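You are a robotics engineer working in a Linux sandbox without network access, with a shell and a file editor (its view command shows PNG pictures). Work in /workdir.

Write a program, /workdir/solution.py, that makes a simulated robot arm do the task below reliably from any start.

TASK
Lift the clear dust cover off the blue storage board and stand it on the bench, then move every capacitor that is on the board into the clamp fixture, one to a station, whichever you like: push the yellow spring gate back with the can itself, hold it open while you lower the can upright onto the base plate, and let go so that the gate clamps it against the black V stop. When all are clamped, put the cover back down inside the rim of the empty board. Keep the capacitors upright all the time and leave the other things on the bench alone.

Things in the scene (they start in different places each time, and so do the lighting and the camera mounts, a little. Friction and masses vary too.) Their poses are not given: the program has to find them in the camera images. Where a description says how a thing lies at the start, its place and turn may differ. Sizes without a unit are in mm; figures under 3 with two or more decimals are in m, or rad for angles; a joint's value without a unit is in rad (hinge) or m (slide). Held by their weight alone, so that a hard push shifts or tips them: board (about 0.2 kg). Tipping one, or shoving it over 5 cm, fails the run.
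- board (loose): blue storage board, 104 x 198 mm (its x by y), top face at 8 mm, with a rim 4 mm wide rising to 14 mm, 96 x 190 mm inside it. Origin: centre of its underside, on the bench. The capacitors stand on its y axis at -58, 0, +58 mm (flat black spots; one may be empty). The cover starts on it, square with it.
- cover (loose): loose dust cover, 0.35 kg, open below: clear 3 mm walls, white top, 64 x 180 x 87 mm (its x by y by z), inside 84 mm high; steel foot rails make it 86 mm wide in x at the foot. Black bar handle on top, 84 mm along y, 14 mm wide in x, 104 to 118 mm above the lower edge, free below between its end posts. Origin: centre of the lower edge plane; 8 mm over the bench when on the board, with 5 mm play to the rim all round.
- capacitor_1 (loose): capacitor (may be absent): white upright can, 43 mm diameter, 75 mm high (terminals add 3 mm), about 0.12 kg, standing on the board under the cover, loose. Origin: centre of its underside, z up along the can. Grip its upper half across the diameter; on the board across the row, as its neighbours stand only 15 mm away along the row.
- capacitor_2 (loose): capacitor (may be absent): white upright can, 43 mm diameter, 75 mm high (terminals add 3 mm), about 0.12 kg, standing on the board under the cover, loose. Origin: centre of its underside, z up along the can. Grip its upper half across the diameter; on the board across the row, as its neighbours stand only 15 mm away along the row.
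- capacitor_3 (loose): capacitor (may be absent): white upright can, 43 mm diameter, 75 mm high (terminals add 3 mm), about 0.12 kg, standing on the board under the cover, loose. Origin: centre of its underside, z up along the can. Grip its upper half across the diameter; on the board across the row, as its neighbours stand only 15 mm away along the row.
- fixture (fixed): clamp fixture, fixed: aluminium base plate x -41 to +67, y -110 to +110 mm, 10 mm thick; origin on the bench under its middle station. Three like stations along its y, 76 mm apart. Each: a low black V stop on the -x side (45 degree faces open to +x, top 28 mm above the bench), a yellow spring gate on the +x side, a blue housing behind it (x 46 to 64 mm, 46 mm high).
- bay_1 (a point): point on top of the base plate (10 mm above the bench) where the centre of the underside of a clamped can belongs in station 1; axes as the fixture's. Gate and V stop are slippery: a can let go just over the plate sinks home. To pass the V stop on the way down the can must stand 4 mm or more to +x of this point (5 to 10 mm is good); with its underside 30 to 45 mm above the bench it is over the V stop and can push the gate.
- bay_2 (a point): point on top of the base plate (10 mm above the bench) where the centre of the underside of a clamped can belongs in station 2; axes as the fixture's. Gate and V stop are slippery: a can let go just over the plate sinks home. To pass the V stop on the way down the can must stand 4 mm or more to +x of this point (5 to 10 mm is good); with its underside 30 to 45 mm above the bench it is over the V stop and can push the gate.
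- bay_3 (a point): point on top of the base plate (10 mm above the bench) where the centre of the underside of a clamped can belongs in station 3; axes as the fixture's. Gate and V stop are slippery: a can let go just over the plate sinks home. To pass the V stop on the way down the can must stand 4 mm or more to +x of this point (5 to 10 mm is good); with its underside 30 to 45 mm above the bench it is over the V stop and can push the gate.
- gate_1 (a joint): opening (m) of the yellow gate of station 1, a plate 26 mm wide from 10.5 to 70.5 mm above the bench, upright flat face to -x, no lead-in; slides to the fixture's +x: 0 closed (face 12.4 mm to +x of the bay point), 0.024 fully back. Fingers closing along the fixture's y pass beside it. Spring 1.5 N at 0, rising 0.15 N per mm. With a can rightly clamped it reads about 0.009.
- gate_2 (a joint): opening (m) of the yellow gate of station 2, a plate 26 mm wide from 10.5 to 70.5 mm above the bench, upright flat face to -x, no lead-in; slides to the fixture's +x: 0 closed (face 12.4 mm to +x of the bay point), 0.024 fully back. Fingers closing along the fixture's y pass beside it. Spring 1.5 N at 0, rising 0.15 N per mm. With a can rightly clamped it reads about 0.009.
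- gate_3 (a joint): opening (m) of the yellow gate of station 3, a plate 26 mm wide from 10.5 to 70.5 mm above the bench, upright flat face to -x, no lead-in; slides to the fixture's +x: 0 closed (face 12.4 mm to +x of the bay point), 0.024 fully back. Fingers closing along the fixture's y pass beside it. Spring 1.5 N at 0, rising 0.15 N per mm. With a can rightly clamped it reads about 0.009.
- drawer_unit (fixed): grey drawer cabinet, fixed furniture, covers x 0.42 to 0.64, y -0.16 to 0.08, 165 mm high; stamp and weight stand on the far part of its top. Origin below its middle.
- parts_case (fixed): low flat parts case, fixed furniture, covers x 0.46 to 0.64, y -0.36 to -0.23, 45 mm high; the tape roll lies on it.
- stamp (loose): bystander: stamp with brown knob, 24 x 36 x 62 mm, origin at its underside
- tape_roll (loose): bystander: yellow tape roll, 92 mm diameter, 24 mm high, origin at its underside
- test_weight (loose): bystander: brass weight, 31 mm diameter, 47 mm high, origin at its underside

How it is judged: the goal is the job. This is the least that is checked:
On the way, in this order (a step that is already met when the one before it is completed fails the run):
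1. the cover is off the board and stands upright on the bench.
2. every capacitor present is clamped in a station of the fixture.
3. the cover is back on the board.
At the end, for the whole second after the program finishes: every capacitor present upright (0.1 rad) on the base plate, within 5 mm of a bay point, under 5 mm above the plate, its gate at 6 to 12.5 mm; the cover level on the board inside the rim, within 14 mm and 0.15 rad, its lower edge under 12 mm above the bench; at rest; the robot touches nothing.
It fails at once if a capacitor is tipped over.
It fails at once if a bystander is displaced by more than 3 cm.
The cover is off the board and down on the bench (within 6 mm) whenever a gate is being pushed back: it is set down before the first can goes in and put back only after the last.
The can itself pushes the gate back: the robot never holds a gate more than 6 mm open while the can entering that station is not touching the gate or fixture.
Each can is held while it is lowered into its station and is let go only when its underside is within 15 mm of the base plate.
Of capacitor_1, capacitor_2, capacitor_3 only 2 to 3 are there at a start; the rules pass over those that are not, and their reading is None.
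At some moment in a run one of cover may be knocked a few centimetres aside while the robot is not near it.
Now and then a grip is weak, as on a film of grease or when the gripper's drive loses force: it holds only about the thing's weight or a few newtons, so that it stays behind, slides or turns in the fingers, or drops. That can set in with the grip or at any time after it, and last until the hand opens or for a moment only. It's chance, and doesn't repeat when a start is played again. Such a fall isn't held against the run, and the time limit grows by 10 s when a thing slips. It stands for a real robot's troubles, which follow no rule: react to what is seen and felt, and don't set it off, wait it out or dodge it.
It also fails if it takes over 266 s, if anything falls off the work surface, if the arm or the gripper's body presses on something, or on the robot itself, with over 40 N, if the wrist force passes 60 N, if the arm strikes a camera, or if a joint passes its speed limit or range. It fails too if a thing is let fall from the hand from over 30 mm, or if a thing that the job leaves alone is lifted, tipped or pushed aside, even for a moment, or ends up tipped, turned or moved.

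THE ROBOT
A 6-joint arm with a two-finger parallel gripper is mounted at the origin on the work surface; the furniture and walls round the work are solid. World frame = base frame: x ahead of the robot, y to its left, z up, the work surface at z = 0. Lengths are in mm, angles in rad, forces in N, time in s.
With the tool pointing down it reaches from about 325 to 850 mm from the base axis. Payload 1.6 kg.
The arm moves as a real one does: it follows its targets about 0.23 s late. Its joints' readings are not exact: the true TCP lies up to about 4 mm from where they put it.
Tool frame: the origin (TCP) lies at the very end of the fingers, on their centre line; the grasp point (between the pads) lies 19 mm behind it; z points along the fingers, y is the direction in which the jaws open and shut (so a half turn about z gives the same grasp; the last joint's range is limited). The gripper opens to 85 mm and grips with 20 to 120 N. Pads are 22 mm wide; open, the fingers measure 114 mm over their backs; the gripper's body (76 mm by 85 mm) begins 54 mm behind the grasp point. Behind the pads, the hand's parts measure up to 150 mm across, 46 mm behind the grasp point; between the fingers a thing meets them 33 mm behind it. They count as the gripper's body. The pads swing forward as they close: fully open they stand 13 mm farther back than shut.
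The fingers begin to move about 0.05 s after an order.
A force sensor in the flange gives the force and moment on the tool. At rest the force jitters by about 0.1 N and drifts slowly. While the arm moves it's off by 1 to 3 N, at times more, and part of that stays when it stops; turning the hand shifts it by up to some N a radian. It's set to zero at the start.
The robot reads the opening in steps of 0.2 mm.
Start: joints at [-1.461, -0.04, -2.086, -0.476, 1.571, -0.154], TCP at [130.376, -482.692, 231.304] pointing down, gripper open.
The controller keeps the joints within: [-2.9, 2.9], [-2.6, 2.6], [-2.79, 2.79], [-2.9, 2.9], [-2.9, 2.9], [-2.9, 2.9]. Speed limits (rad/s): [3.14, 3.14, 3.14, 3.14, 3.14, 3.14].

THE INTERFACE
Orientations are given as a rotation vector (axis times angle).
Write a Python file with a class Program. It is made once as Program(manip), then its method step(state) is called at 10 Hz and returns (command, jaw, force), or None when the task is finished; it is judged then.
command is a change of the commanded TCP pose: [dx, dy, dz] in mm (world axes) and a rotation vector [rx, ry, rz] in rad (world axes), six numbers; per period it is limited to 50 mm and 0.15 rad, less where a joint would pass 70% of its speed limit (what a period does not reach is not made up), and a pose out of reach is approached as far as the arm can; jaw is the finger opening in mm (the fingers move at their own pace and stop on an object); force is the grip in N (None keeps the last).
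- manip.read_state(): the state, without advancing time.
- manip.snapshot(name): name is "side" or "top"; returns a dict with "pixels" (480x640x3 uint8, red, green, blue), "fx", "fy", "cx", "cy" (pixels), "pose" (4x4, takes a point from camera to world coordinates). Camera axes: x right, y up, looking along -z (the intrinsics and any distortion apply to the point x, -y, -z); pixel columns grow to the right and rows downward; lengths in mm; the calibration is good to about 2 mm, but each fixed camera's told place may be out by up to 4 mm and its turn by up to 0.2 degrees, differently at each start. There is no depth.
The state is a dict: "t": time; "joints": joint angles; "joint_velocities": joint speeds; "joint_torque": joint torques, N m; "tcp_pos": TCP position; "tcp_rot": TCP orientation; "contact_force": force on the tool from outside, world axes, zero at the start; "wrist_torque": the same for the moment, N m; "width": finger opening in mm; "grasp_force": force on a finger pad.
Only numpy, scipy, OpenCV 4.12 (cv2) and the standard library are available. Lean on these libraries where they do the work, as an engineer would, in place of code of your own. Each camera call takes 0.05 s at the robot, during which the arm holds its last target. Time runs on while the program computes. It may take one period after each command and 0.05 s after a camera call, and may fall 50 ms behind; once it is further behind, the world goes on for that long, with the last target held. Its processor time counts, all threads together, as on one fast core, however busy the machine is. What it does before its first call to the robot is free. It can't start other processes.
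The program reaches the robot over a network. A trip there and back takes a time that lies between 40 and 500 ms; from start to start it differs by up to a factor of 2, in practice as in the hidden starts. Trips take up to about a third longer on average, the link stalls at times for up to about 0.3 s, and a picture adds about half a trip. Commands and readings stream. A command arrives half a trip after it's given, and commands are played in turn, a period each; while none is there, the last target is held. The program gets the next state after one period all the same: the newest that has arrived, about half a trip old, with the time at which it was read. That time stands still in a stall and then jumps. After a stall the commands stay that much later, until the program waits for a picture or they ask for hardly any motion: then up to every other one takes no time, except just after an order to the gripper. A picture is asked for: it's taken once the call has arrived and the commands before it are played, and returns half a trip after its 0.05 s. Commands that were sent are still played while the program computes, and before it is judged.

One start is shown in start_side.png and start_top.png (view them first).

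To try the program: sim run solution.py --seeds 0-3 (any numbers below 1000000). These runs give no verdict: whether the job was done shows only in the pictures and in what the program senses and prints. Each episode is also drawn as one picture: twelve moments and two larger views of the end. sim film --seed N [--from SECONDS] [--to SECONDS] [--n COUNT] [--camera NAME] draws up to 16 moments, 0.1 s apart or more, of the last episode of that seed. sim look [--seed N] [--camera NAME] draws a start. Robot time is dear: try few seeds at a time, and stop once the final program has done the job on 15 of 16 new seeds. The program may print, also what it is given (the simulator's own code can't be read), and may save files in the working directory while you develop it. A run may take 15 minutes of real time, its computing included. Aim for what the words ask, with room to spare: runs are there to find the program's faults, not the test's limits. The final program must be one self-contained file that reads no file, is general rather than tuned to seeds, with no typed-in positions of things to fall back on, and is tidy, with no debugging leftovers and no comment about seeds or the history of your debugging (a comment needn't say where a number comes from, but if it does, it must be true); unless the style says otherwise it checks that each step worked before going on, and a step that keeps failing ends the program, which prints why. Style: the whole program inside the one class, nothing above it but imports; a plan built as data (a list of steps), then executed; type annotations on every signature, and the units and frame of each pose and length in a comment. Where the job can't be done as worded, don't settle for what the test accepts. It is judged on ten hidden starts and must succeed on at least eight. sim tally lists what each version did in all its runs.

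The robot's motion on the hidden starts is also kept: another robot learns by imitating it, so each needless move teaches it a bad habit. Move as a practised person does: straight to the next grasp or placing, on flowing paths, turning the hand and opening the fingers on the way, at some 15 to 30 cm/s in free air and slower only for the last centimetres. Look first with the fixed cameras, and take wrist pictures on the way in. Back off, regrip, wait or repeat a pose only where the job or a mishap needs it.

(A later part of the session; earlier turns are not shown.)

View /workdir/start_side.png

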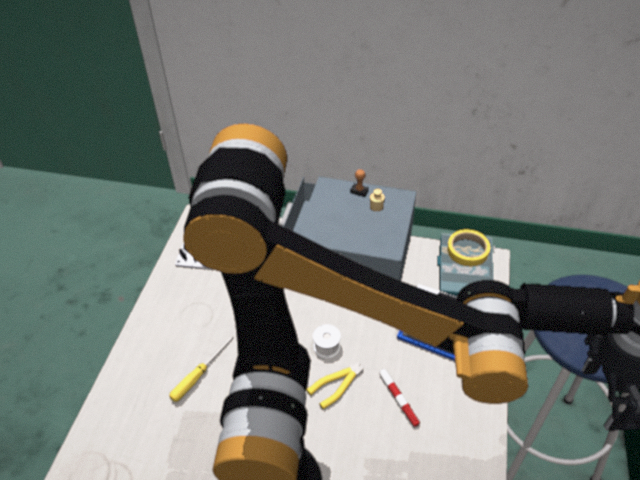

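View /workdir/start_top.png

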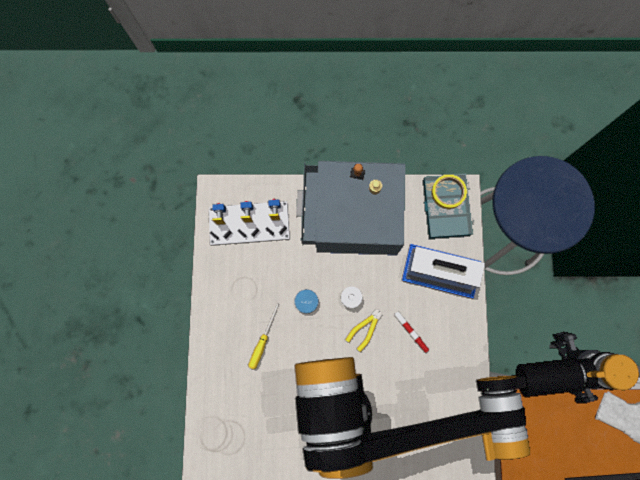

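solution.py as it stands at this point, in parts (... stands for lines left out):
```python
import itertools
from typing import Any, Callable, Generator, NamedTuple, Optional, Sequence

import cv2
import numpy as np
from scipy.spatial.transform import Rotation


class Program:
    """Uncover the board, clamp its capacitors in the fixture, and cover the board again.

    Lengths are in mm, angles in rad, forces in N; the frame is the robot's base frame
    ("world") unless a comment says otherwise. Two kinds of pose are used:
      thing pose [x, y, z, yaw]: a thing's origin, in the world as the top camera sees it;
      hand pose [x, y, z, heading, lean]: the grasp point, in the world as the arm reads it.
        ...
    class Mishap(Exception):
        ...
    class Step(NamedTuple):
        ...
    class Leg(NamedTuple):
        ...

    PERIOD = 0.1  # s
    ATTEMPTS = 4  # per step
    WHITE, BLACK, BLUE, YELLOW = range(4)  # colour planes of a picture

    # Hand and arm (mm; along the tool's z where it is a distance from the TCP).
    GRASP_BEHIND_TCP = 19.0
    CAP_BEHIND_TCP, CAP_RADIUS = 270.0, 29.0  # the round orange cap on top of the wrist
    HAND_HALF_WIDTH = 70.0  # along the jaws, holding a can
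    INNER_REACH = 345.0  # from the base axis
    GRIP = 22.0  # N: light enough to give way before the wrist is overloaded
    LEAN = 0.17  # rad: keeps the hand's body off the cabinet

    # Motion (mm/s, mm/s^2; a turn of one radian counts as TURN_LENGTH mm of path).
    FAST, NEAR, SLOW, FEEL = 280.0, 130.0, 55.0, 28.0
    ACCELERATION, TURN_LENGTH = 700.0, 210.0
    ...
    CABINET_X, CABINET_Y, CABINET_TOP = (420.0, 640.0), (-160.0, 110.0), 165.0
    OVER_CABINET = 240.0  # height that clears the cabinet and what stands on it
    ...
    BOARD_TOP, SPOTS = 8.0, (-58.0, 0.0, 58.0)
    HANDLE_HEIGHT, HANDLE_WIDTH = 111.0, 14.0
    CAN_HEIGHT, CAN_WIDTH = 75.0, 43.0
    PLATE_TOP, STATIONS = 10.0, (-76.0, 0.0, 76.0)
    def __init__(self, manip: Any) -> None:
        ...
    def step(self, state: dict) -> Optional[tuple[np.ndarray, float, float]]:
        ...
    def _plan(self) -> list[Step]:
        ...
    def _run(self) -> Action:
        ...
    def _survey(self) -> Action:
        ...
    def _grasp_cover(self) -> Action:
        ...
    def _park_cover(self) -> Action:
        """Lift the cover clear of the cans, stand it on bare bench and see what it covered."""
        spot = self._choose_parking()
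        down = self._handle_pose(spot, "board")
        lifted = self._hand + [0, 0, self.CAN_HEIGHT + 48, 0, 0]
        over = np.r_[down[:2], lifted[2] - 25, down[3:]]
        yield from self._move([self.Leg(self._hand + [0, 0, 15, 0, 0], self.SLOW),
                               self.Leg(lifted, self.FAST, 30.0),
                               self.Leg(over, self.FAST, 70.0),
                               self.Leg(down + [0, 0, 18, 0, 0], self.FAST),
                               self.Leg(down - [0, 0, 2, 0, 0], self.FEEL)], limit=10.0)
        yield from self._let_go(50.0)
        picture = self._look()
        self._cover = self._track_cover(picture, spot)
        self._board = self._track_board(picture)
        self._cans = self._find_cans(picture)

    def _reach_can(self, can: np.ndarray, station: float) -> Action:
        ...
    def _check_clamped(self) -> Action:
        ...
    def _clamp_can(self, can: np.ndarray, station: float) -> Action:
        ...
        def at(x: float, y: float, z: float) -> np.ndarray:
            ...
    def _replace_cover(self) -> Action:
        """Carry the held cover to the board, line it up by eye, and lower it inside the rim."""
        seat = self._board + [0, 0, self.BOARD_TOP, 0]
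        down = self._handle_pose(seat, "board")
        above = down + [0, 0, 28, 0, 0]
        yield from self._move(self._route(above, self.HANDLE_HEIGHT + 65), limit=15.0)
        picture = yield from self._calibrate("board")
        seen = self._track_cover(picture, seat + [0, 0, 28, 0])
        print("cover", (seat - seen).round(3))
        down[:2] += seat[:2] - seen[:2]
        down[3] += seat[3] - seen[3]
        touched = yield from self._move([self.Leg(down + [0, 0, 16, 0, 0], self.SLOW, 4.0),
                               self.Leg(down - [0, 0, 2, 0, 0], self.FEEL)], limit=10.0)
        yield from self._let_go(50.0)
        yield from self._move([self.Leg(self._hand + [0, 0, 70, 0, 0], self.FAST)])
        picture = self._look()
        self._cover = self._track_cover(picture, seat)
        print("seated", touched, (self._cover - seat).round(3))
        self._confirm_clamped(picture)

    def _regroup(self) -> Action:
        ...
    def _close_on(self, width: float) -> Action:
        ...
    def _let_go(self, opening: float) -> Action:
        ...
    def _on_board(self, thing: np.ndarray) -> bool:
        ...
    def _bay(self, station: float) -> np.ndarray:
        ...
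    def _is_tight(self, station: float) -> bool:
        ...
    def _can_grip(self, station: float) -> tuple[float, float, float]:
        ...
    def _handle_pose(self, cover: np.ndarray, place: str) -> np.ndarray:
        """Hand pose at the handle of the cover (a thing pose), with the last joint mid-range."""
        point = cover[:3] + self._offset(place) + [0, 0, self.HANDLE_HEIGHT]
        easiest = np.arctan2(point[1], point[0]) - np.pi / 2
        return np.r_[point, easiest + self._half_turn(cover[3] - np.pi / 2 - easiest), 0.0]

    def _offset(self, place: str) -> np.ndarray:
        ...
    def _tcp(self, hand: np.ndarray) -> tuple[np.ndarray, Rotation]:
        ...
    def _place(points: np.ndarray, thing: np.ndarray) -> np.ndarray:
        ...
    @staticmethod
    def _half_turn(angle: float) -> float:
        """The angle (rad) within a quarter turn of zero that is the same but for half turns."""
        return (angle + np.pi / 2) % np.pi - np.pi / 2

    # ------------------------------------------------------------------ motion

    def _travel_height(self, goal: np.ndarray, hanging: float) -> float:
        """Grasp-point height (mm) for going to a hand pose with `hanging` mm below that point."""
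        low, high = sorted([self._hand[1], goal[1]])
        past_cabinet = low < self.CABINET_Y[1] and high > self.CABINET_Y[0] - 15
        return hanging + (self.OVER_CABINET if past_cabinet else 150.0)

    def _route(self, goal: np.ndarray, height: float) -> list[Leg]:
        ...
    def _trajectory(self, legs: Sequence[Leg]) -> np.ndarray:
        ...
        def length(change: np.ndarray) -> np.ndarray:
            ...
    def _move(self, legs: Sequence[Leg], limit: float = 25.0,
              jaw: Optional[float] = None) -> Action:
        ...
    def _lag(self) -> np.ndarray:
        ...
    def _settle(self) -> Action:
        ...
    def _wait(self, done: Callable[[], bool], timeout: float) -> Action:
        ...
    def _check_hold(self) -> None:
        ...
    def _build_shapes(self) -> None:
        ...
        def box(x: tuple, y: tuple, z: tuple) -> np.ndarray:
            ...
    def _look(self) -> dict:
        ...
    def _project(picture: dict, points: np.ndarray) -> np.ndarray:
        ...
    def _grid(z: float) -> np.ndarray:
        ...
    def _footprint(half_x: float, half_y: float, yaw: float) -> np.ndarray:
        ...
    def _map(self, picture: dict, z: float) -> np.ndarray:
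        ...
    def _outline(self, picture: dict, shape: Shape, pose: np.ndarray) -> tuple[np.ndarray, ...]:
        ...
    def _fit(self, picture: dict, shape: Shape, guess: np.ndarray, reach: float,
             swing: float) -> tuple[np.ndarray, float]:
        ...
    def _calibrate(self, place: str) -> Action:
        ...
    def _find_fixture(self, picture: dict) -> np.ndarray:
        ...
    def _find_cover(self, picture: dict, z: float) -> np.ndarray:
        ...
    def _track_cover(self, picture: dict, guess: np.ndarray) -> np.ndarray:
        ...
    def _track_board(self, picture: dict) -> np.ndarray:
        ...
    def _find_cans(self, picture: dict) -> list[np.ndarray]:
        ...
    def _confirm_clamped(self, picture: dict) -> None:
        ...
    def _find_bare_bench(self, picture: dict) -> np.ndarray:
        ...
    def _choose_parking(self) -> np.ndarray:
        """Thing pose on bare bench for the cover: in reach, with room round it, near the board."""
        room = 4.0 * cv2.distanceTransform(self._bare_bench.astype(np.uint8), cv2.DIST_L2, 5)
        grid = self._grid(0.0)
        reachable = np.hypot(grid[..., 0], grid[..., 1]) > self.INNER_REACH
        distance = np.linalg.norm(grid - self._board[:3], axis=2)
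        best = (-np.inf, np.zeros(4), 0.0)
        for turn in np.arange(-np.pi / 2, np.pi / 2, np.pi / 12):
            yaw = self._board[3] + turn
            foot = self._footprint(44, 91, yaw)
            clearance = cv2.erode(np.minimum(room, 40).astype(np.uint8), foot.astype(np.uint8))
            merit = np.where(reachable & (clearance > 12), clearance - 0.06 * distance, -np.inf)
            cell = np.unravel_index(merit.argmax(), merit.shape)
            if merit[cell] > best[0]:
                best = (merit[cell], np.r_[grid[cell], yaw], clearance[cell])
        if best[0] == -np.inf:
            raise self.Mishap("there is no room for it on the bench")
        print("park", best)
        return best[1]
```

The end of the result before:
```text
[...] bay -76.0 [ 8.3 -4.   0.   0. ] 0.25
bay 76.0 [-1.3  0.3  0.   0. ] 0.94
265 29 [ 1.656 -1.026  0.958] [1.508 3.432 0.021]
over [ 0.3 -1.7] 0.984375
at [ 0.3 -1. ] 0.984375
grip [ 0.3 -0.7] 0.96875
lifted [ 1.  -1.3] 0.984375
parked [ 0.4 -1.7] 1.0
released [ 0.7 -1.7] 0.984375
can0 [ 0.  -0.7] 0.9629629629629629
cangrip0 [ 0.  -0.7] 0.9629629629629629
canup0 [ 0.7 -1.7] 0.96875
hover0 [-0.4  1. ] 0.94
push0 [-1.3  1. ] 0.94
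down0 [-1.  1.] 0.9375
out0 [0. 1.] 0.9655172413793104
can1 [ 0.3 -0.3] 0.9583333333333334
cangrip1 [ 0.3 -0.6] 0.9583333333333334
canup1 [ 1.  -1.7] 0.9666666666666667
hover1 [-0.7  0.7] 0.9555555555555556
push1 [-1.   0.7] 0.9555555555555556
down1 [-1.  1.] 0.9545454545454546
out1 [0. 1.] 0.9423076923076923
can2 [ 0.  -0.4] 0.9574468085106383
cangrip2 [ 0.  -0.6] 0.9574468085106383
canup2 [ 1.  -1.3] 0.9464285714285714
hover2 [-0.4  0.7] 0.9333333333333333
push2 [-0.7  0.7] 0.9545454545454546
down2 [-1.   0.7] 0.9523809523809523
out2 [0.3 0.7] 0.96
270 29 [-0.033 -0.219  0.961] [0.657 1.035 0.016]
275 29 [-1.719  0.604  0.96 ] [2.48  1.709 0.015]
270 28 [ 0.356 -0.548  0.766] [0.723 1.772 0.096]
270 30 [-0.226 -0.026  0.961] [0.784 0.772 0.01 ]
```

```bash
cd /workdir; python3 - <<'E'
s=open('solution.py').read()
s=s.replace("270.0, 29.0","270.0, 29.7")
s=s.replace('''        lifted = self._hand + [0, 0, self.CAN_HEIGHT + 48, 0, 0]
        over = np.r_[down[:2], lifted[2] - 25, down[3:]]
        yield from self._move([self.Leg(self._hand + [0, 0, 15, 0, 0], self.SLOW),
                               self.Leg(lifted, self.FAST, 30.0),
                               self.Leg(over, self.FAST, 70.0),
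''','''        height = self._travel_height(down, self.HANDLE_HEIGHT, 120.0)
        yield from self._move([self.Leg(self._hand + [0, 0, 10, 0, 0], self.SLOW),
                               self.Leg(np.r_[self._hand[:2], height, self._hand[3:]], self.FAST, 28.0),
                               self.Leg(np.r_[down[:2], height, down[3:]], self.FAST, 55.0),
''')
s=s.replace("def _travel_height(self, goal: np.ndarray, hanging: float)","def _travel_height(self, goal: np.ndarray, hanging: float, least: float = 150.0)").replace("past_cabinet else 150.0","past_cabinet else least")
s=s.replace("self._route(above, self.HANDLE_HEIGHT + 65)","self._route(above, self._travel_height(above, self.HANDLE_HEIGHT, 60.0))")
s=s.replace('''        easiest = np.arctan2(point[1], point[0]) - np.pi / 2
        return np.r_[point, easiest + self._half_turn(cover[3] - np.pi / 2 - easiest), 0.0]''','''        bearing = np.arctan2(point[1], point[0])
        easiest = np.clip(self._hand[3], bearing - 1.3, bearing + 0.8)
        return np.r_[point, easiest + self._half_turn(cover[3] - np.pi / 2 - easiest), 0.0]''')
s=s.replace("np.minimum(room, 40)","np.minimum(room, 32)").replace("merit = np.where(reachable & (clearance > 12), clearance - 0.06 * distance, -np.inf)","merit = clearance - 0.06 * distance - abs(turn)\n            merit[~reachable | (clearance < 14)] = -np.inf")
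open('solution.py','w').write(s)
E
cat > mk.sh <<'E'
sed 's/^class Program:/class Base:/' solution.py > dev.py
cat >> dev.py <<'F'

import pickle
class Program(Base):
    def __init__(s,m):
        super().__init__(m); s.log=[]; s.key=None; s.k=0
    def _look(s):
        p=super()._look()
        if s.key is None: s.key=int(p['pose'][0,3]*1000); print('key',s.key); s.f=open('/workdir/data/run_%d.pkl'%s.key,'wb')
        pickle.dump(('pic',s._state['t'],{k:v for k,v in p.items() if k!='planes'},s._hand.copy()),s.f); s.f.flush()
        return p
    def step(s,st):
        r=super().step(st)
        pickle.dump(('st',st,s._hand.copy(),s._jaw,s._held),s.f); s.f.flush()
        return r
F
[ -n "$1" ] && cat $1 >> dev.py; true
E
sh mk.sh; sim run dev.py --seeds 4,9 2>&1 || sim run dev.py --seeds 4
```

```text
seed 4: ran (13.05 s)
  peaks (forces smoothed over 0.04 s; joint_speed as a share of its limit): {'wrist_N': 20.3, 'joint_speed': 0.4}
  printed:
    key 207484
    cap board [-3.7  2.   0.   0. ] 0.953125
    track [ 0.  -0.3  0.   0. ] 0.59
    park (np.float64(18.004322846935082), array([ 160.        , -308.        ,    0.        ,   -1.59099388]), np.uint8(32))
    track [ 2.    -2.3    0.     0.003] 0.6
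    board [ 0.7 -2.3  0.   0. ] 1.0
    can -58.0 [1. 0. 0. 0.] 1.0
    can 0.0 [-0.3  1.3  0.   0. ] 1.0
    can 58.0 [-2.7  1.   0.   0. ] 1.0
    11.3 s: could not clamp a can: it slipped out of the fingers
    11.4 s: could not find everything again: no recovery
    11.5 s: could not find everything again: no recovery
    11.6 s: could not find everything again: no recovery
    11.7 s: could not find everything again: no recovery
    Stopped: failed 4 times to find everything again.
seed 9: ran (41.18 s)
  peaks (forces smoothed over 0.04 s; joint_speed as a share of its limit): {'wrist_N': 21.87, 'joint_speed': 0.34}
  printed:
    key 177610
    cap board [6.  2.3 0.  0. ] 0.96875
    track [-0.3    0.     0.    -0.003] 0.62
    park (np.float64(18.718006443615607), array([ 200.        , -304.        ,    0.        ,   -1.53679327]), np.uint8(32))
    track [ 1.7   -1.4    0.    -0.013] 0.55
    board [ 1.7  -2.3   0.   -0.01] 0.95
    can -58.0 [-1.3  1.3  0.   0. ] 1.0
    can 0.0 [-2.7  2.   0.   0. ] 1.0
    can 58.0 [-2.6  0.3  0.   0. ] 1.0
    cap fixture [5.7 2.3 0.  0. ] 0.96875
    clamp False [-0.09  0.81 -0.1 ]
    bay -76.0 [1.3 1.3 0.  0. ] 0.56
    clamp False [-0.04  0.71  0.02]
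    bay 0.0 [-0.4  1.3  0.   0. ] 0.59
    bay -76.0 [1.3 1.3 0.  0. ] 0.56
    clamp False [-0.11  0.71  0.01]
    track [-1.6    0.7    0.     0.008] 0.16
    39.1 s: could not clamp a can: the cover is not where it should be
    39.5 s: could not find everything again: no recovery
    39.6 s: could not find everything again: no recovery
    39.7 s: could not find everything again: no recovery
    39.8 s: could not find everything again: no recovery
    Stopped: failed 4 times to find everything again.
seed 4 drawn, picture: /workdir/pics/film_16_4.png
seed 9 drawn, picture: /workdir/pics/film_16_9.png
2 run
```

View /workdir/pics/film_16_9.png

View /workdir/pics/film_16_4.png

```bash
cd /workdir; cat > lg.py <<'E'
import pickle,sys,numpy as np
np.set_printoptions(suppress=True,linewidth=200,precision=1)
def load(k):
    f=open('data/run_%s.pkl'%k,'rb');o=[]
    while 1:
        try:o.append(pickle.load(f))
        except Exception:return o
if __name__=='__main__':
  for e in load(sys.argv[1]):
    if e[0]=='st':
        st=e[1]
        if float(sys.argv[2])<=st['t']<=float(sys.argv[3]): print('%.2f'%st['t'],st['tcp_pos'],e[2][:3],st['contact_force'],st['wrist_torque']*10,'w%.1f g%.1f'%(st['width'],st['grasp_force']),e[3])
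    elif float(sys.argv[2])<=e[1]<=float(sys.argv[3]): print('PIC')
E
python3 lg.py 207484 0 12
```

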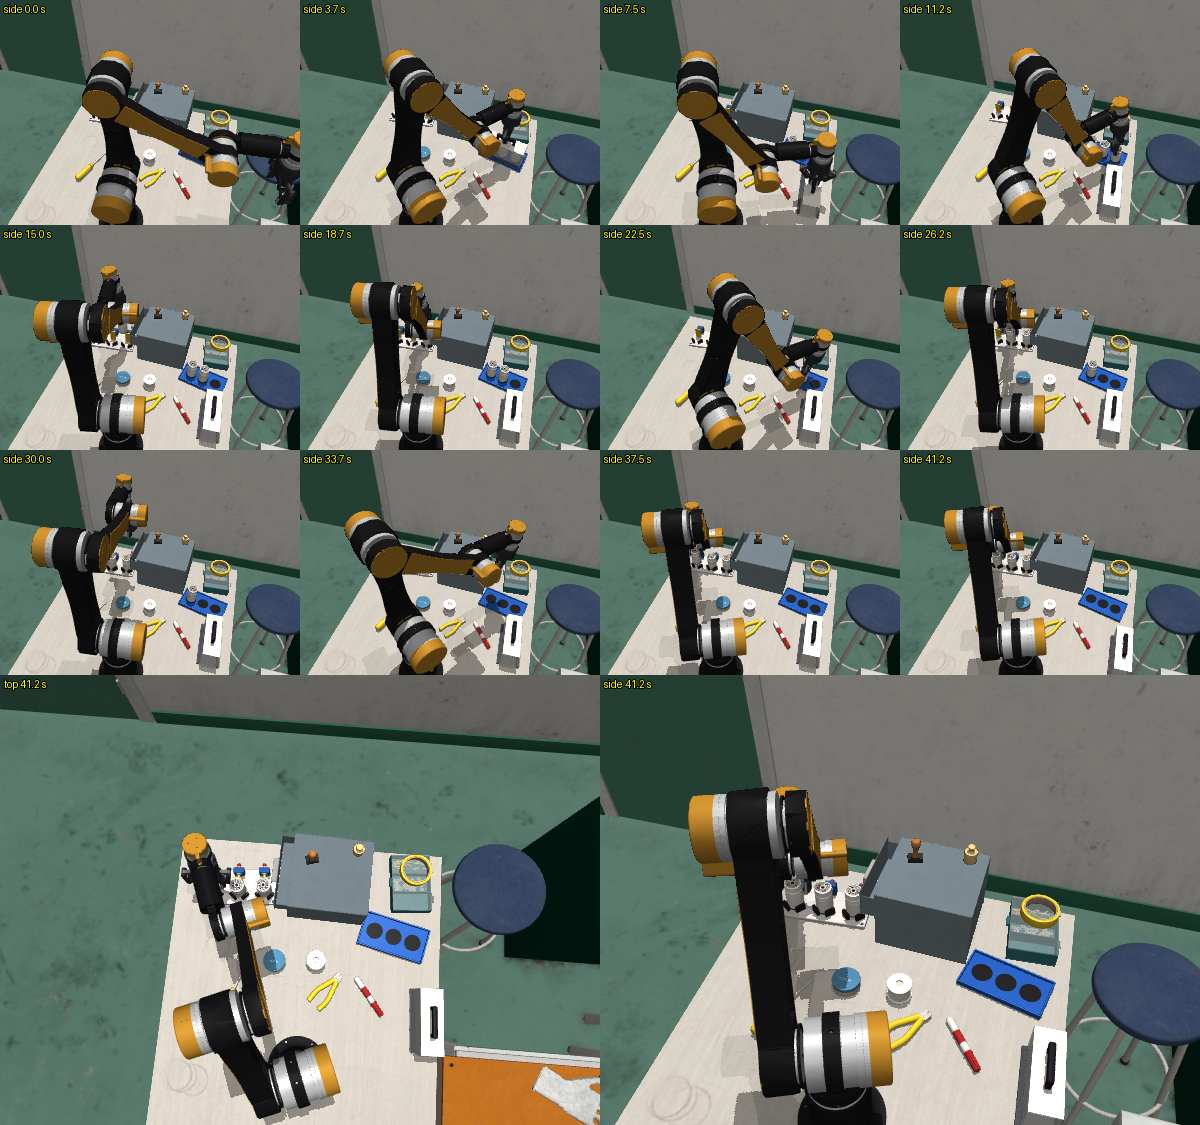

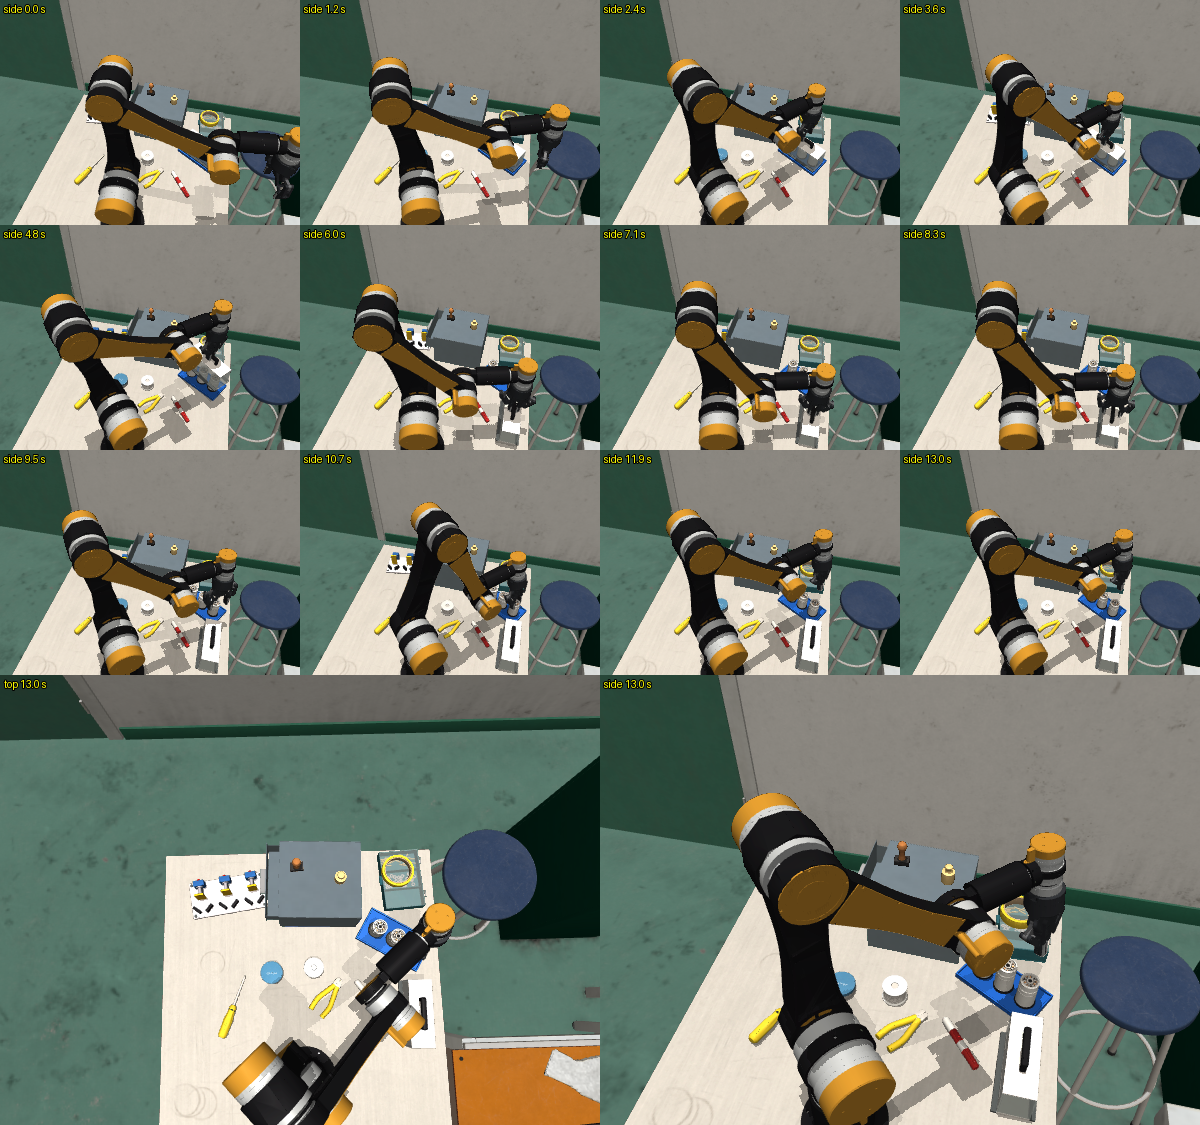

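```text
PIC
0.00 [ 130.3 -482.1  230.8] [ 130.3 -482.2  249.8] [0. 0. 0.] [ 0.  -0.   0.1] w85.3 g0.0 85.0
0.21 [ 130.3 -482.2  230.8] [ 132.8 -479.9  248.9] [0.1 0.1 0. ] [-0.1  0.   0.1] w85.3 g0.0 50.0
0.31 [ 130.3 -482.2  230.8] [ 140.2 -473.2  246.5] [ 0.  -0.1 -0.1] [-0.  -0.   0.1] w85.1 g0.0 50.0
0.40 [ 130.3 -482.2  231.1] [ 152.5 -462.   242.3] [-0.2  0.1 -0.2] [ 0.  -0.  -0.1] w75.0 g0.0 50.0
0.51 [ 131.8 -481.4  231.6] [ 169.7 -446.3  236.6] [0.1 0.1 0.3] [-0.1 -0.  -0. ] w59.8 g0.0 50.0
0.61 [ 137.5 -476.2  229.4] [ 189.5 -428.3  229.9] [ 0.1 -0.5  0.4] [-0.1  0.2 -0.1] w50.2 g0.0 50.0
0.71 [ 147.2 -467.8  226.3] [ 209.3 -410.2  223.3] [-1.1  0.1 -0.2] [-0.1  0.3 -0.1] w50.0 g0.0 50.0
0.81 [ 161.  -455.7  221.8] [ 229.1 -392.1  216.6] [-0.1 -0.1  1.5] [-0.   0.3 -0.1] w50.0 g0.0 50.0
0.91 [ 178.  -440.9  216.2] [ 248.9 -374.1  210. ] [ 0.3  1.3 -0.1] [-0.1  0.2 -0.1] w50.0 g0.0 50.0
1.01 [ 196.6 -424.4  210.1] [ 268.7 -356.   203.3] [-0.5  0.9 -0.5] [ 0.3  0.1 -0.1] w50.0 g0.0 50.0
1.11 [ 215.9 -407.2  203.6] [ 288.5 -337.9  196.7] [0.  1.1 0.6] [0.3 0.3 0. ] w50.0 g0.0 50.0
1.21 [ 235.5 -389.6  197.1] [ 308.3 -319.9  190. ] [-0.9  1.1 -0.1] [ 0.6  0.1 -0.1] w50.0 g0.0 50.0
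1.31 [ 255.3 -371.7  190.8] [ 328.1 -301.8  183.4] [-0.6  2.6 -0.6] [ 0.7  0.2 -0.1] w50.0 g0.0 50.0
1.41 [ 275.4 -353.9  184.9] [ 346.1 -285.4  177.4] [ 0.4  1.6 -0.4] [ 0.7  0.2 -0. ] w50.0 g0.0 50.0
1.51 [ 295.5 -335.7  178.4] [ 359.2 -273.4  172.9] [-0.3  2.  -1.7] [ 0.8  0.  -0.1] w50.0 g0.0 50.0
1.61 [ 315.8 -317.2  171.8] [ 367.5 -265.9  170. ] [0.4 2.1 0.1] [ 1.4 -0.9  0.1] w50.0 g0.0 50.0
1.71 [ 333.6 -300.7  165.8] [ 370.8 -262.9  164.5] [-0.8  2.7 -0.3] [0.9 0.1 0. ] w50.0 g0.0 50.0
1.81 [ 348.3 -286.7  160.7] [ 371.  -262.7  161. ] [ 0.3  3.6 -0.2] [1.2 0.  0. ] w50.0 g0.0 50.0
1.91 [ 359.1 -276.3  156.3] [ 371.  -262.7  161. ] [ 0.2  3.6 -0. ] [ 1.5 -0.  -0.1] w50.0 g0.0 50.0
2.01 [ 365.8 -269.7  151.7] [ 371.  -262.7  161. ] [-0.   3.1  0.5] [ 1.  -0.2  0. ] w50.0 g0.0 50.0
2.11 [ 369.1 -266.1  147.9] [ 371.  -262.7  161. ] [-0.7  3.4  0.4] [1.1 0.1 0. ] w50.0 g0.0 50.0
2.21 [ 370.5 -264.4  145.4] [ 371.  -262.7  161. ] [-0.8  3.7  0.7] [ 1.3  0.  -0. ] w50.0 g0.0 50.0
PIC
2.31 [ 371.  -263.7  144. ] [ 371.9 -263.2  158.6] [-0.9  4.   0.4] [1.3 0.3 0.1] w50.0 g0.0 50.0
2.54 [ 371.1 -263.3  142.8] [ 373.8 -264.4  151.2] [-0.8  3.8  0.6] [1.2 0.2 0. ] w50.0 g0.0 50.0
2.64 [ 371.4 -263.4  142.2] [ 374.7 -265.   140.3] [-0.9  3.8  1.1] [ 1.3  0.2 -0. ] w50.0 g0.0 50.0
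2.74 [ 372.1 -263.9  139.9] [ 374.7 -265.   129.3] [-1.1  4.3  0.8] [1.4 0.2 0.1] w50.0 g0.0 50.0
2.84 [ 373.2 -264.6  134.7] [ 374.7 -265.   121.6] [0.2 4.  0.7] [ 1.2 -0.  -0.1] w50.0 g0.0 50.0
2.94 [ 374.  -265.1  126.8] [ 374.7 -265.   119. ] [-0.   4.8  0.4] [ 1.2  0.1 -0.1] w50.0 g0.0 50.0
3.04 [ 374.5 -265.4  117.8] [ 374.7 -265.   119. ] [-0.6  3.1 -0.2] [ 1.1  0.2 -0. ] w50.0 g0.0 0.0
3.14 [ 374.5 -265.4  110.1] [ 374.7 -265.   119. ] [-0.4  4.2  0.8] [ 1.2  0.1 -0.1] w50.0 g0.0 0.0
3.24 [ 374.4 -265.7  105.2] [ 374.7 -265.   119. ] [ 0.1  3.8 -0.4] [ 1.1 -0.  -0.1] w38.0 g0.0 0.0
3.34 [ 374.2 -266.2  102.7] [ 374.7 -265.   119. ] [0.5 3.5 0.9] [ 1.3 -0.2 -0.1] w22.9 g0.0 0.0
3.44 [ 374.7 -266.6  102.3] [ 374.7 -265.   122.3] [-1.5  5.4  8.2] [ 5.5  4.4 -0.2] w13.4 g29.6 0.0
3.54 [ 375.  -266.8  102.2] [ 374.7 -265.   127.7] [-2.5  5.7  9.8] [ 5.9  5.4 -0.2] w13.4 g29.8 0.0
3.64 [ 375.  -266.8  102.2] [ 374.7 -265.   135.1] [-1.4  5.3  8.7] [ 4.9  3.8 -0.2] w13.4 g29.7 0.0
3.74 [ 374.  -265.7  102.3] [ 374.7 -265.   149. ] [ 0.6  2.9 -1.7] [ 0.1 -1.2  0. ] w13.4 g28.3 0.0
3.84 [ 372.9 -264.   104.3] [ 374.7 -265.   169.7] [-0.1  3.9 -5.3] [ 0.9 -1.5  0.3] w13.4 g27.9 0.0
3.94 [ 373.4 -264.6  111.7] [ 374.7 -265.   194. ] [-0.6  3.2 -5.6] [ 0.8 -0.3  0. ] w13.4 g27.9 0.0
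3.97 [ 373.5 -264.7  114.1] [ 373.8 -265.2  212.3] [-0.3  3.  -6. ] [ 0.8 -0.1  0.1] w13.4 g27.9 0.0
3.97 [ 373.5 -264.7  114.1] [ 368.3 -266.4  223.6] [-0.3  3.  -6. ] [ 0.8 -0.1  0.1] w13.4 g27.9 0.0
4.24 [ 374.8 -265.9  155.5] [ 358.1 -268.5  229.7] [ 0.2  2.3 -4.7] [ 0.4 -0.4 -0. ] w13.4 g28.0 0.0
4.34 [ 374.4 -264.9  167.1] [ 341.4 -272.1  231. ] [-0.2  3.5 -6.3] [ 1.2  0.1 -0. ] w13.4 g27.9 0.0
4.44 [ 374.  -264.3  180.1] [ 318.3 -277.   231. ] [ 0.4  3.1 -5.3] [ 0.8 -0.2 -0. ] w13.4 g27.9 0.0
4.54 [ 370.5 -264.9  192.1] [ 291.9 -282.7  231. ] [ 0.4  4.2 -5.4] [ 1.  -0.3 -0. ] w13.4 g27.9 0.0
4.64 [ 363.1 -266.6  201.2] [ 265.5 -288.3  231. ] [ 0.7  4.1 -6.1] [1.8 0.  0.1] w13.4 g27.9 0.0
4.74 [ 351.2 -270.4  208.2] [ 239.1 -293.9  231. ] [ 1.9  4.  -3.5] [ 1.3 -1.2  0. ] w13.4 g28.0 0.0
4.84 [ 332.9 -274.5  210.9] [ 213.2 -299.4  230.9] [ 1.8  5.  -3.1] [ 1.6 -0.7  0.1] w13.4 g27.9 0.0
4.94 [ 310.7 -279.7  212.3] [ 192.7 -303.8  227.3] [ 0.1  4.9 -5.1] [ 1.5 -0.3  0.1] w13.4 g27.9 0.0
5.04 [ 286.3 -285.3  213. ] [ 178.4 -306.9  218.7] [ 1.4  5.5 -4.9] [ 1.7 -0.6  0.1] w13.4 g27.9 0.0
5.14 [ 260.9 -291.1  213.3] [ 169.  -308.9  205.3] [ 1.5  7.3 -5. ] [ 1.9 -0.4  0.2] w13.4 g27.9 0.0
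5.24 [ 235.6 -296.9  212.9] [ 164.1 -309.9  185.4] [ 2.5  6.5 -5.4] [ 2.1 -0.4  0.3] w13.4 g27.9 0.0
5.34 [ 212.7 -302.1  210.3] [ 163.7 -310.   161.3] [ 1.7  5.9 -4.2] [ 1.  -0.6  0.2] w13.4 g28.0 0.0
5.44 [ 194.6 -305.1  203.7] [ 163.7 -310.   143.3] [ 0.5  6.6 -4.4] [2.  1.1 0.3] w13.4 g27.9 0.0
5.54 [ 181.5 -308.1  193.7] [ 163.7 -310.   132.1] [ 1.5  6.4 -4.6] [1.7 0.7 0.3] w13.4 g28.0 0.0
5.64 [ 173.1 -310.4  178.4] [ 163.7 -310.   127.4] [ 2.4  7.4 -3.3] [1.8 0.1 0.3] w13.4 g27.9 0.0
5.74 [ 168.4 -311.6  159.3] [ 163.7 -310.   124.6] [ 3.4  5.8 -3.6] [ 1.9 -0.3  0.3] w13.4 g27.9 0.0
5.84 [ 166.  -311.9  141.1] [ 163.7 -310.   121.9] [ 2.1  6.5 -4.5] [ 1.9 -0.8  0.4] w13.4 g27.9 0.0
5.94 [ 164.8 -311.5  127. ] [ 163.7 -310.   119.1] [ 2.3  6.4 -5.2] [ 2.  -0.7  0.6] w13.4 g27.9 0.0
6.04 [ 164.2 -311.1  117.6] [ 163.7 -310.   116.4] [ 3.1  7.  -5.3] [ 2.3 -0.9  0.4] w13.4 g27.9 0.0
6.14 [ 163.9 -310.9  111.6] [ 163.7 -310.   113.6] [ 2.9  6.6 -5.2] [ 2.1 -0.8  0.4] w13.4 g27.9 0.0
6.24 [ 163.8 -310.9  107.4] [ 163.7 -310.   110.9] [ 2.6  6.7 -3.9] [ 2.1 -0.8  0.5] w13.4 g27.9 0.0
6.34 [ 163.9 -310.8  103.8] [ 163.7 -310.   109. ] [ 2.4  6.2 -4.1] [ 2.  -0.9  0.5] w13.4 g27.9 0.0
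6.44 [ 163.8 -310.7  100.6] [ 163.7 -310.   109. ] [ 2.4  6.6 -4.3] [ 2.1 -0.8  0.5] w13.4 g27.9 0.0
6.54 [ 163.8 -310.7   97.6] [ 163.7 -310.   109. ] [ 2.9  6.8 -4. ] [ 2.1 -0.8  0.5] w13.4 g27.9 0.0
6.64 [ 163.7 -310.6   94.8] [ 163.7 -310.   109. ] [ 2.7  6.4 -4. ] [ 1.9 -0.8  0.4] w13.4 g27.9 0.0
6.73 [ 164.  -311.4   93.7] [ 163.7 -310.   109. ] [2.2 9.3 6. ] [7.4 0.5 0.4] w13.4 g29.3 0.0
6.84 [ 164.4 -312.6   93.6] [ 163.7 -310.   109. ] [ 1.3 11.2 14.3] [11.9  2.6  0.5] w13.4 g30.5 0.0
6.93 [ 164.6 -313.    93.6] [ 163.7 -310.   109. ] [ 1.  11.8 17.1] [13.4  3.5  0.2] w13.4 g30.8 0.0
7.04 [ 164.8 -313.3   93.6] [ 163.7 -310.   109. ] [ 0.4 11.8 18.6] [14.1  3.8  0.4] w13.4 g31.0 0.0
7.14 [ 164.8 -313.4   93.6] [ 163.7 -310.   109. ] [ 0.5 12.  19. ] [14.4  4.   0.5] w13.4 g31.1 0.0
7.24 [ 164.8 -313.4   93.6] [ 163.7 -310.   109. ] [ 0.4 12.  19.4] [14.7  4.1  0.3] w13.4 g31.1 0.0
7.33 [ 164.8 -313.5   93.6] [ 163.7 -310.   109. ] [ 0.6 12.  19.6] [14.7  4.1  0.5] w13.4 g31.2 0.0
7.44 [ 164.9 -313.5   93.6] [ 163.7 -310.   109. ] [ 0.4 11.9 19.4] [14.7  4.1  0.3] w13.4 g31.2 0.0
7.54 [ 164.9 -313.5   93.6] [ 163.7 -310.   109. ] [ 0.5 12.  19.6] [14.8  4.1  0.5] w13.4 g31.2 0.0
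7.64 [ 164.9 -313.5   93.6] [ 163.7 -310.   109. ] [ 0.3 12.3 19.7] [14.9  4.2  0.5] w13.4 g31.2 50.0
7.74 [ 164.9 -313.5   93.6] [ 163.7 -310.   109. ] [ 0.4 12.1 19.5] [15.   4.1  0.5] w13.4 g31.2 50.0
7.84 [ 164.5 -311.8   91.9] [ 163.7 -310.   109. ] [3.2 6.9 0.1] [ 2.3 -0.9  0.5] w24.4 g0.0 50.0
7.94 [ 164.3 -311.2   91.3] [ 163.7 -310.   109. ] [3.  7.2 0.3] [ 2.3 -0.9  0.5] w39.2 g0.0 50.0
PIC
8.04 [ 164.1 -310.9   91. ] [ 163.7 -310.   112.6] [3.1 7.1 0.1] [ 2.2 -1.   0.5] w50.0 g0.0 50.0
8.29 [ 163.9 -310.6   90.6] [ 163.7 -310.   123.1] [3.1 7.1 0.2] [ 2.2 -0.9  0.3] w50.0 g0.0 50.0
8.39 [ 163.6 -309.9   90.3] [ 163.7 -310.   140.5] [ 3.1  7.2 -0.2] [ 2.1 -1.1  0.4] w50.0 g0.0 50.0
8.49 [ 163.  -309.    92.5] [ 165.6 -310.1  156.8] [ 2.4  7.5 -0.7] [ 2.1 -0.7  0.4] w50.0 g0.0 66.0
8.59 [ 163.1 -309.3  100. ] [ 172.  -310.3  165.7] [ 2.3  6.2 -1.4] [ 1.9 -0.8  0.4] w50.0 g0.0 66.0
8.69 [ 163.3 -310.2  111.8] [ 182.7 -310.7  169. ] [ 2.9  6.8 -0.8] [ 1.9 -0.5  0.5] w61.9 g0.0 66.0
8.79 [ 165.1 -310.9  124.8] [ 199.  -311.3  169. ] [ 2.3  7.1 -0. ] [ 2.  -0.3  0.4] w66.0 g0.0 66.0
8.89 [ 169.6 -311.2  135.5] [ 220.7 -312.1  169. ] [2.4 7.4 0.5] [ 2.1 -0.7  0.4] w66.0 g0.0 66.0
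8.99 [ 177.5 -311.4  142.4] [ 243.5 -312.9  169. ] [ 1.3  7.3 -0.7] [ 2.2 -0.1  0.5] w66.0 g0.0 66.0
9.08 [ 188.9 -312.1  146.5] [ 266.4 -313.7  169. ] [1.2 6.3 1.6] [ 2.  -0.3  0.4] w66.0 g0.0 66.0
9.18 [ 205.  -312.6  148.3] [ 289.2 -314.6  169. ] [-0.   7.2  0.8] [ 2.1 -0.5  0.3] w66.0 g0.0 66.0
9.29 [ 226.6 -313.5  149.4] [ 310.9 -315.3  169. ] [1.8 6.1 0.3] [ 2.  -0.7  0.3] w66.0 g0.0 66.0
9.39 [ 247.6 -314.9  149.9] [ 327.2 -315.9  169. ] [0.9 6.3 0.4] [ 2.2 -0.7  0.2] w66.0 g0.0 66.0
9.49 [ 269.3 -316.2  150.2] [ 337.9 -316.3  165.8] [0.6 5.5 0.2] [ 2.  -0.6  0.1] w66.0 g0.0 66.0
9.59 [ 290.5 -317.1  150.3] [ 344.4 -316.6  157. ] [-0.5  4.7  1.3] [ 2.1 -0.6  0. ] w66.0 g0.0 66.0
9.69 [ 309.1 -317.5  149.7] [ 346.4 -316.6  140.7] [0.2 4.2 0.9] [ 2.2 -0.7 -0. ] w66.0 g0.0 66.0
9.79 [ 323.4 -318.1  147.1] [ 346.4 -316.6  123.9] [0.5 3.4 1.1] [ 2.1 -0.8 -0. ] w66.0 g0.0 66.0
9.89 [ 333.4 -318.6  140.5] [ 346.4 -316.6  110.9] [-0.8  3.4  1.6] [ 2.2 -0.7 -0.1] w66.0 g0.0 66.0
9.99 [ 340.2 -319.8  130.2] [ 346.4 -316.6   98. ] [-0.1  3.6  1.8] [ 1.9 -0.7 -0.1] w66.0 g0.0 66.0
10.09 [ 343.4 -320.1  116.8] [ 346.4 -316.6   87.6] [-0.5  3.7  0.2] [ 2.2 -0.7 -0.2] w66.0 g0.0 66.0
10.19 [ 344.8 -320.1  103.2] [ 346.4 -316.6   84. ] [-0.2  4.9  0.9] [ 2.5 -0.6 -0.1] w66.0 g0.0 66.0
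10.29 [ 345.4 -320.1   90.3] [ 346.4 -316.6   84. ] [-0.4  3.7  0.8] [ 2.2 -0.6 -0. ] w66.0 g0.0 66.0
10.39 [ 345.4 -319.9   79.6] [ 346.4 -316.6   84. ] [-0.1  3.9 -0.3] [ 2.1 -0.7 -0.2] w66.0 g0.0 0.0
10.49 [ 344.9 -320.3   72.8] [ 346.4 -316.6   84. ] [-0.3  3.7  0.6] [ 2.4 -0.6  0. ] w66.0 g0.0 0.0
10.59 [ 344.6 -320.5   69.3] [ 346.4 -316.6   84. ] [-0.3  4.   0.2] [ 2.5 -0.6 -0.2] w54.3 g0.0 0.0
10.69 [ 344.9 -320.8   68. ] [ 346.4 -316.6   87.5] [-0.4  3.6  4.7] [ 2.5  1.5 -0.4] w41.6 g22.1 0.0
10.78 [ 345.3 -320.9   68. ] [ 346.4 -316.6   98. ] [-2.7  4.7  9.6] [ 3.   8.  -0.7] w41.6 g22.6 0.0
10.89 [ 345.4 -320.6   67.6] [ 346.4 -316.6  115.3] [-0.   3.6  3. ] [ 0.4 -0.6 -0.1] w41.3 g23.1 0.0
10.99 [ 344.3 -319.6   68.5] [ 346.4 -316.6  139.5] [ 0.4  4.6 -1. ] [ 2.2 -1.1 -0.2] w42.1 g5.5 0.0
11.08 [ 343.5 -318.9   74.3] [ 346.4 -316.6  167.3] [-0.3  3.9 -0.5] [ 1.9 -0.8 -0.2] w42.1 g3.9 0.0
11.19 [ 343.7 -319.1   88.2] [ 346.4 -316.6  195.1] [-0.2  3.4 -1.1] [ 2.2 -0.8 -0.1] w37.8 g0.0 0.0
11.29 [ 344.3 -319.7  107. ] [ 346.4 -316.6  195.1] [-0.2  3.9 -1. ] [ 2.3 -0.7 -0.2] w21.7 g0.0 0.0
11.39 [ 344.9 -320.4  130.1] [ 346.4 -316.6  195.1] [-0.9  4.4 -1. ] [ 2.4 -0.5 -0.2] w5.7 g0.0 0.0
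11.49 [ 345.8 -320.6  151.7] [ 346.4 -316.6  195.1] [0.7 4.  0.1] [ 2.  -0.5 -0.1] w0.0 g0.0 0.0
11.59 [ 345.7 -319.5  164. ] [ 346.4 -316.6  195.1] [0.1 4.1 0.3] [ 2.3 -0.8 -0. ] w0.0 g0.0 0.0
11.68 [ 345.3 -319.   169.7] [ 346.4 -316.6  195.1] [ 0.3  4.  -0.1] [ 2.3 -0.6 -0.1] w0.0 g0.0 0.0
```

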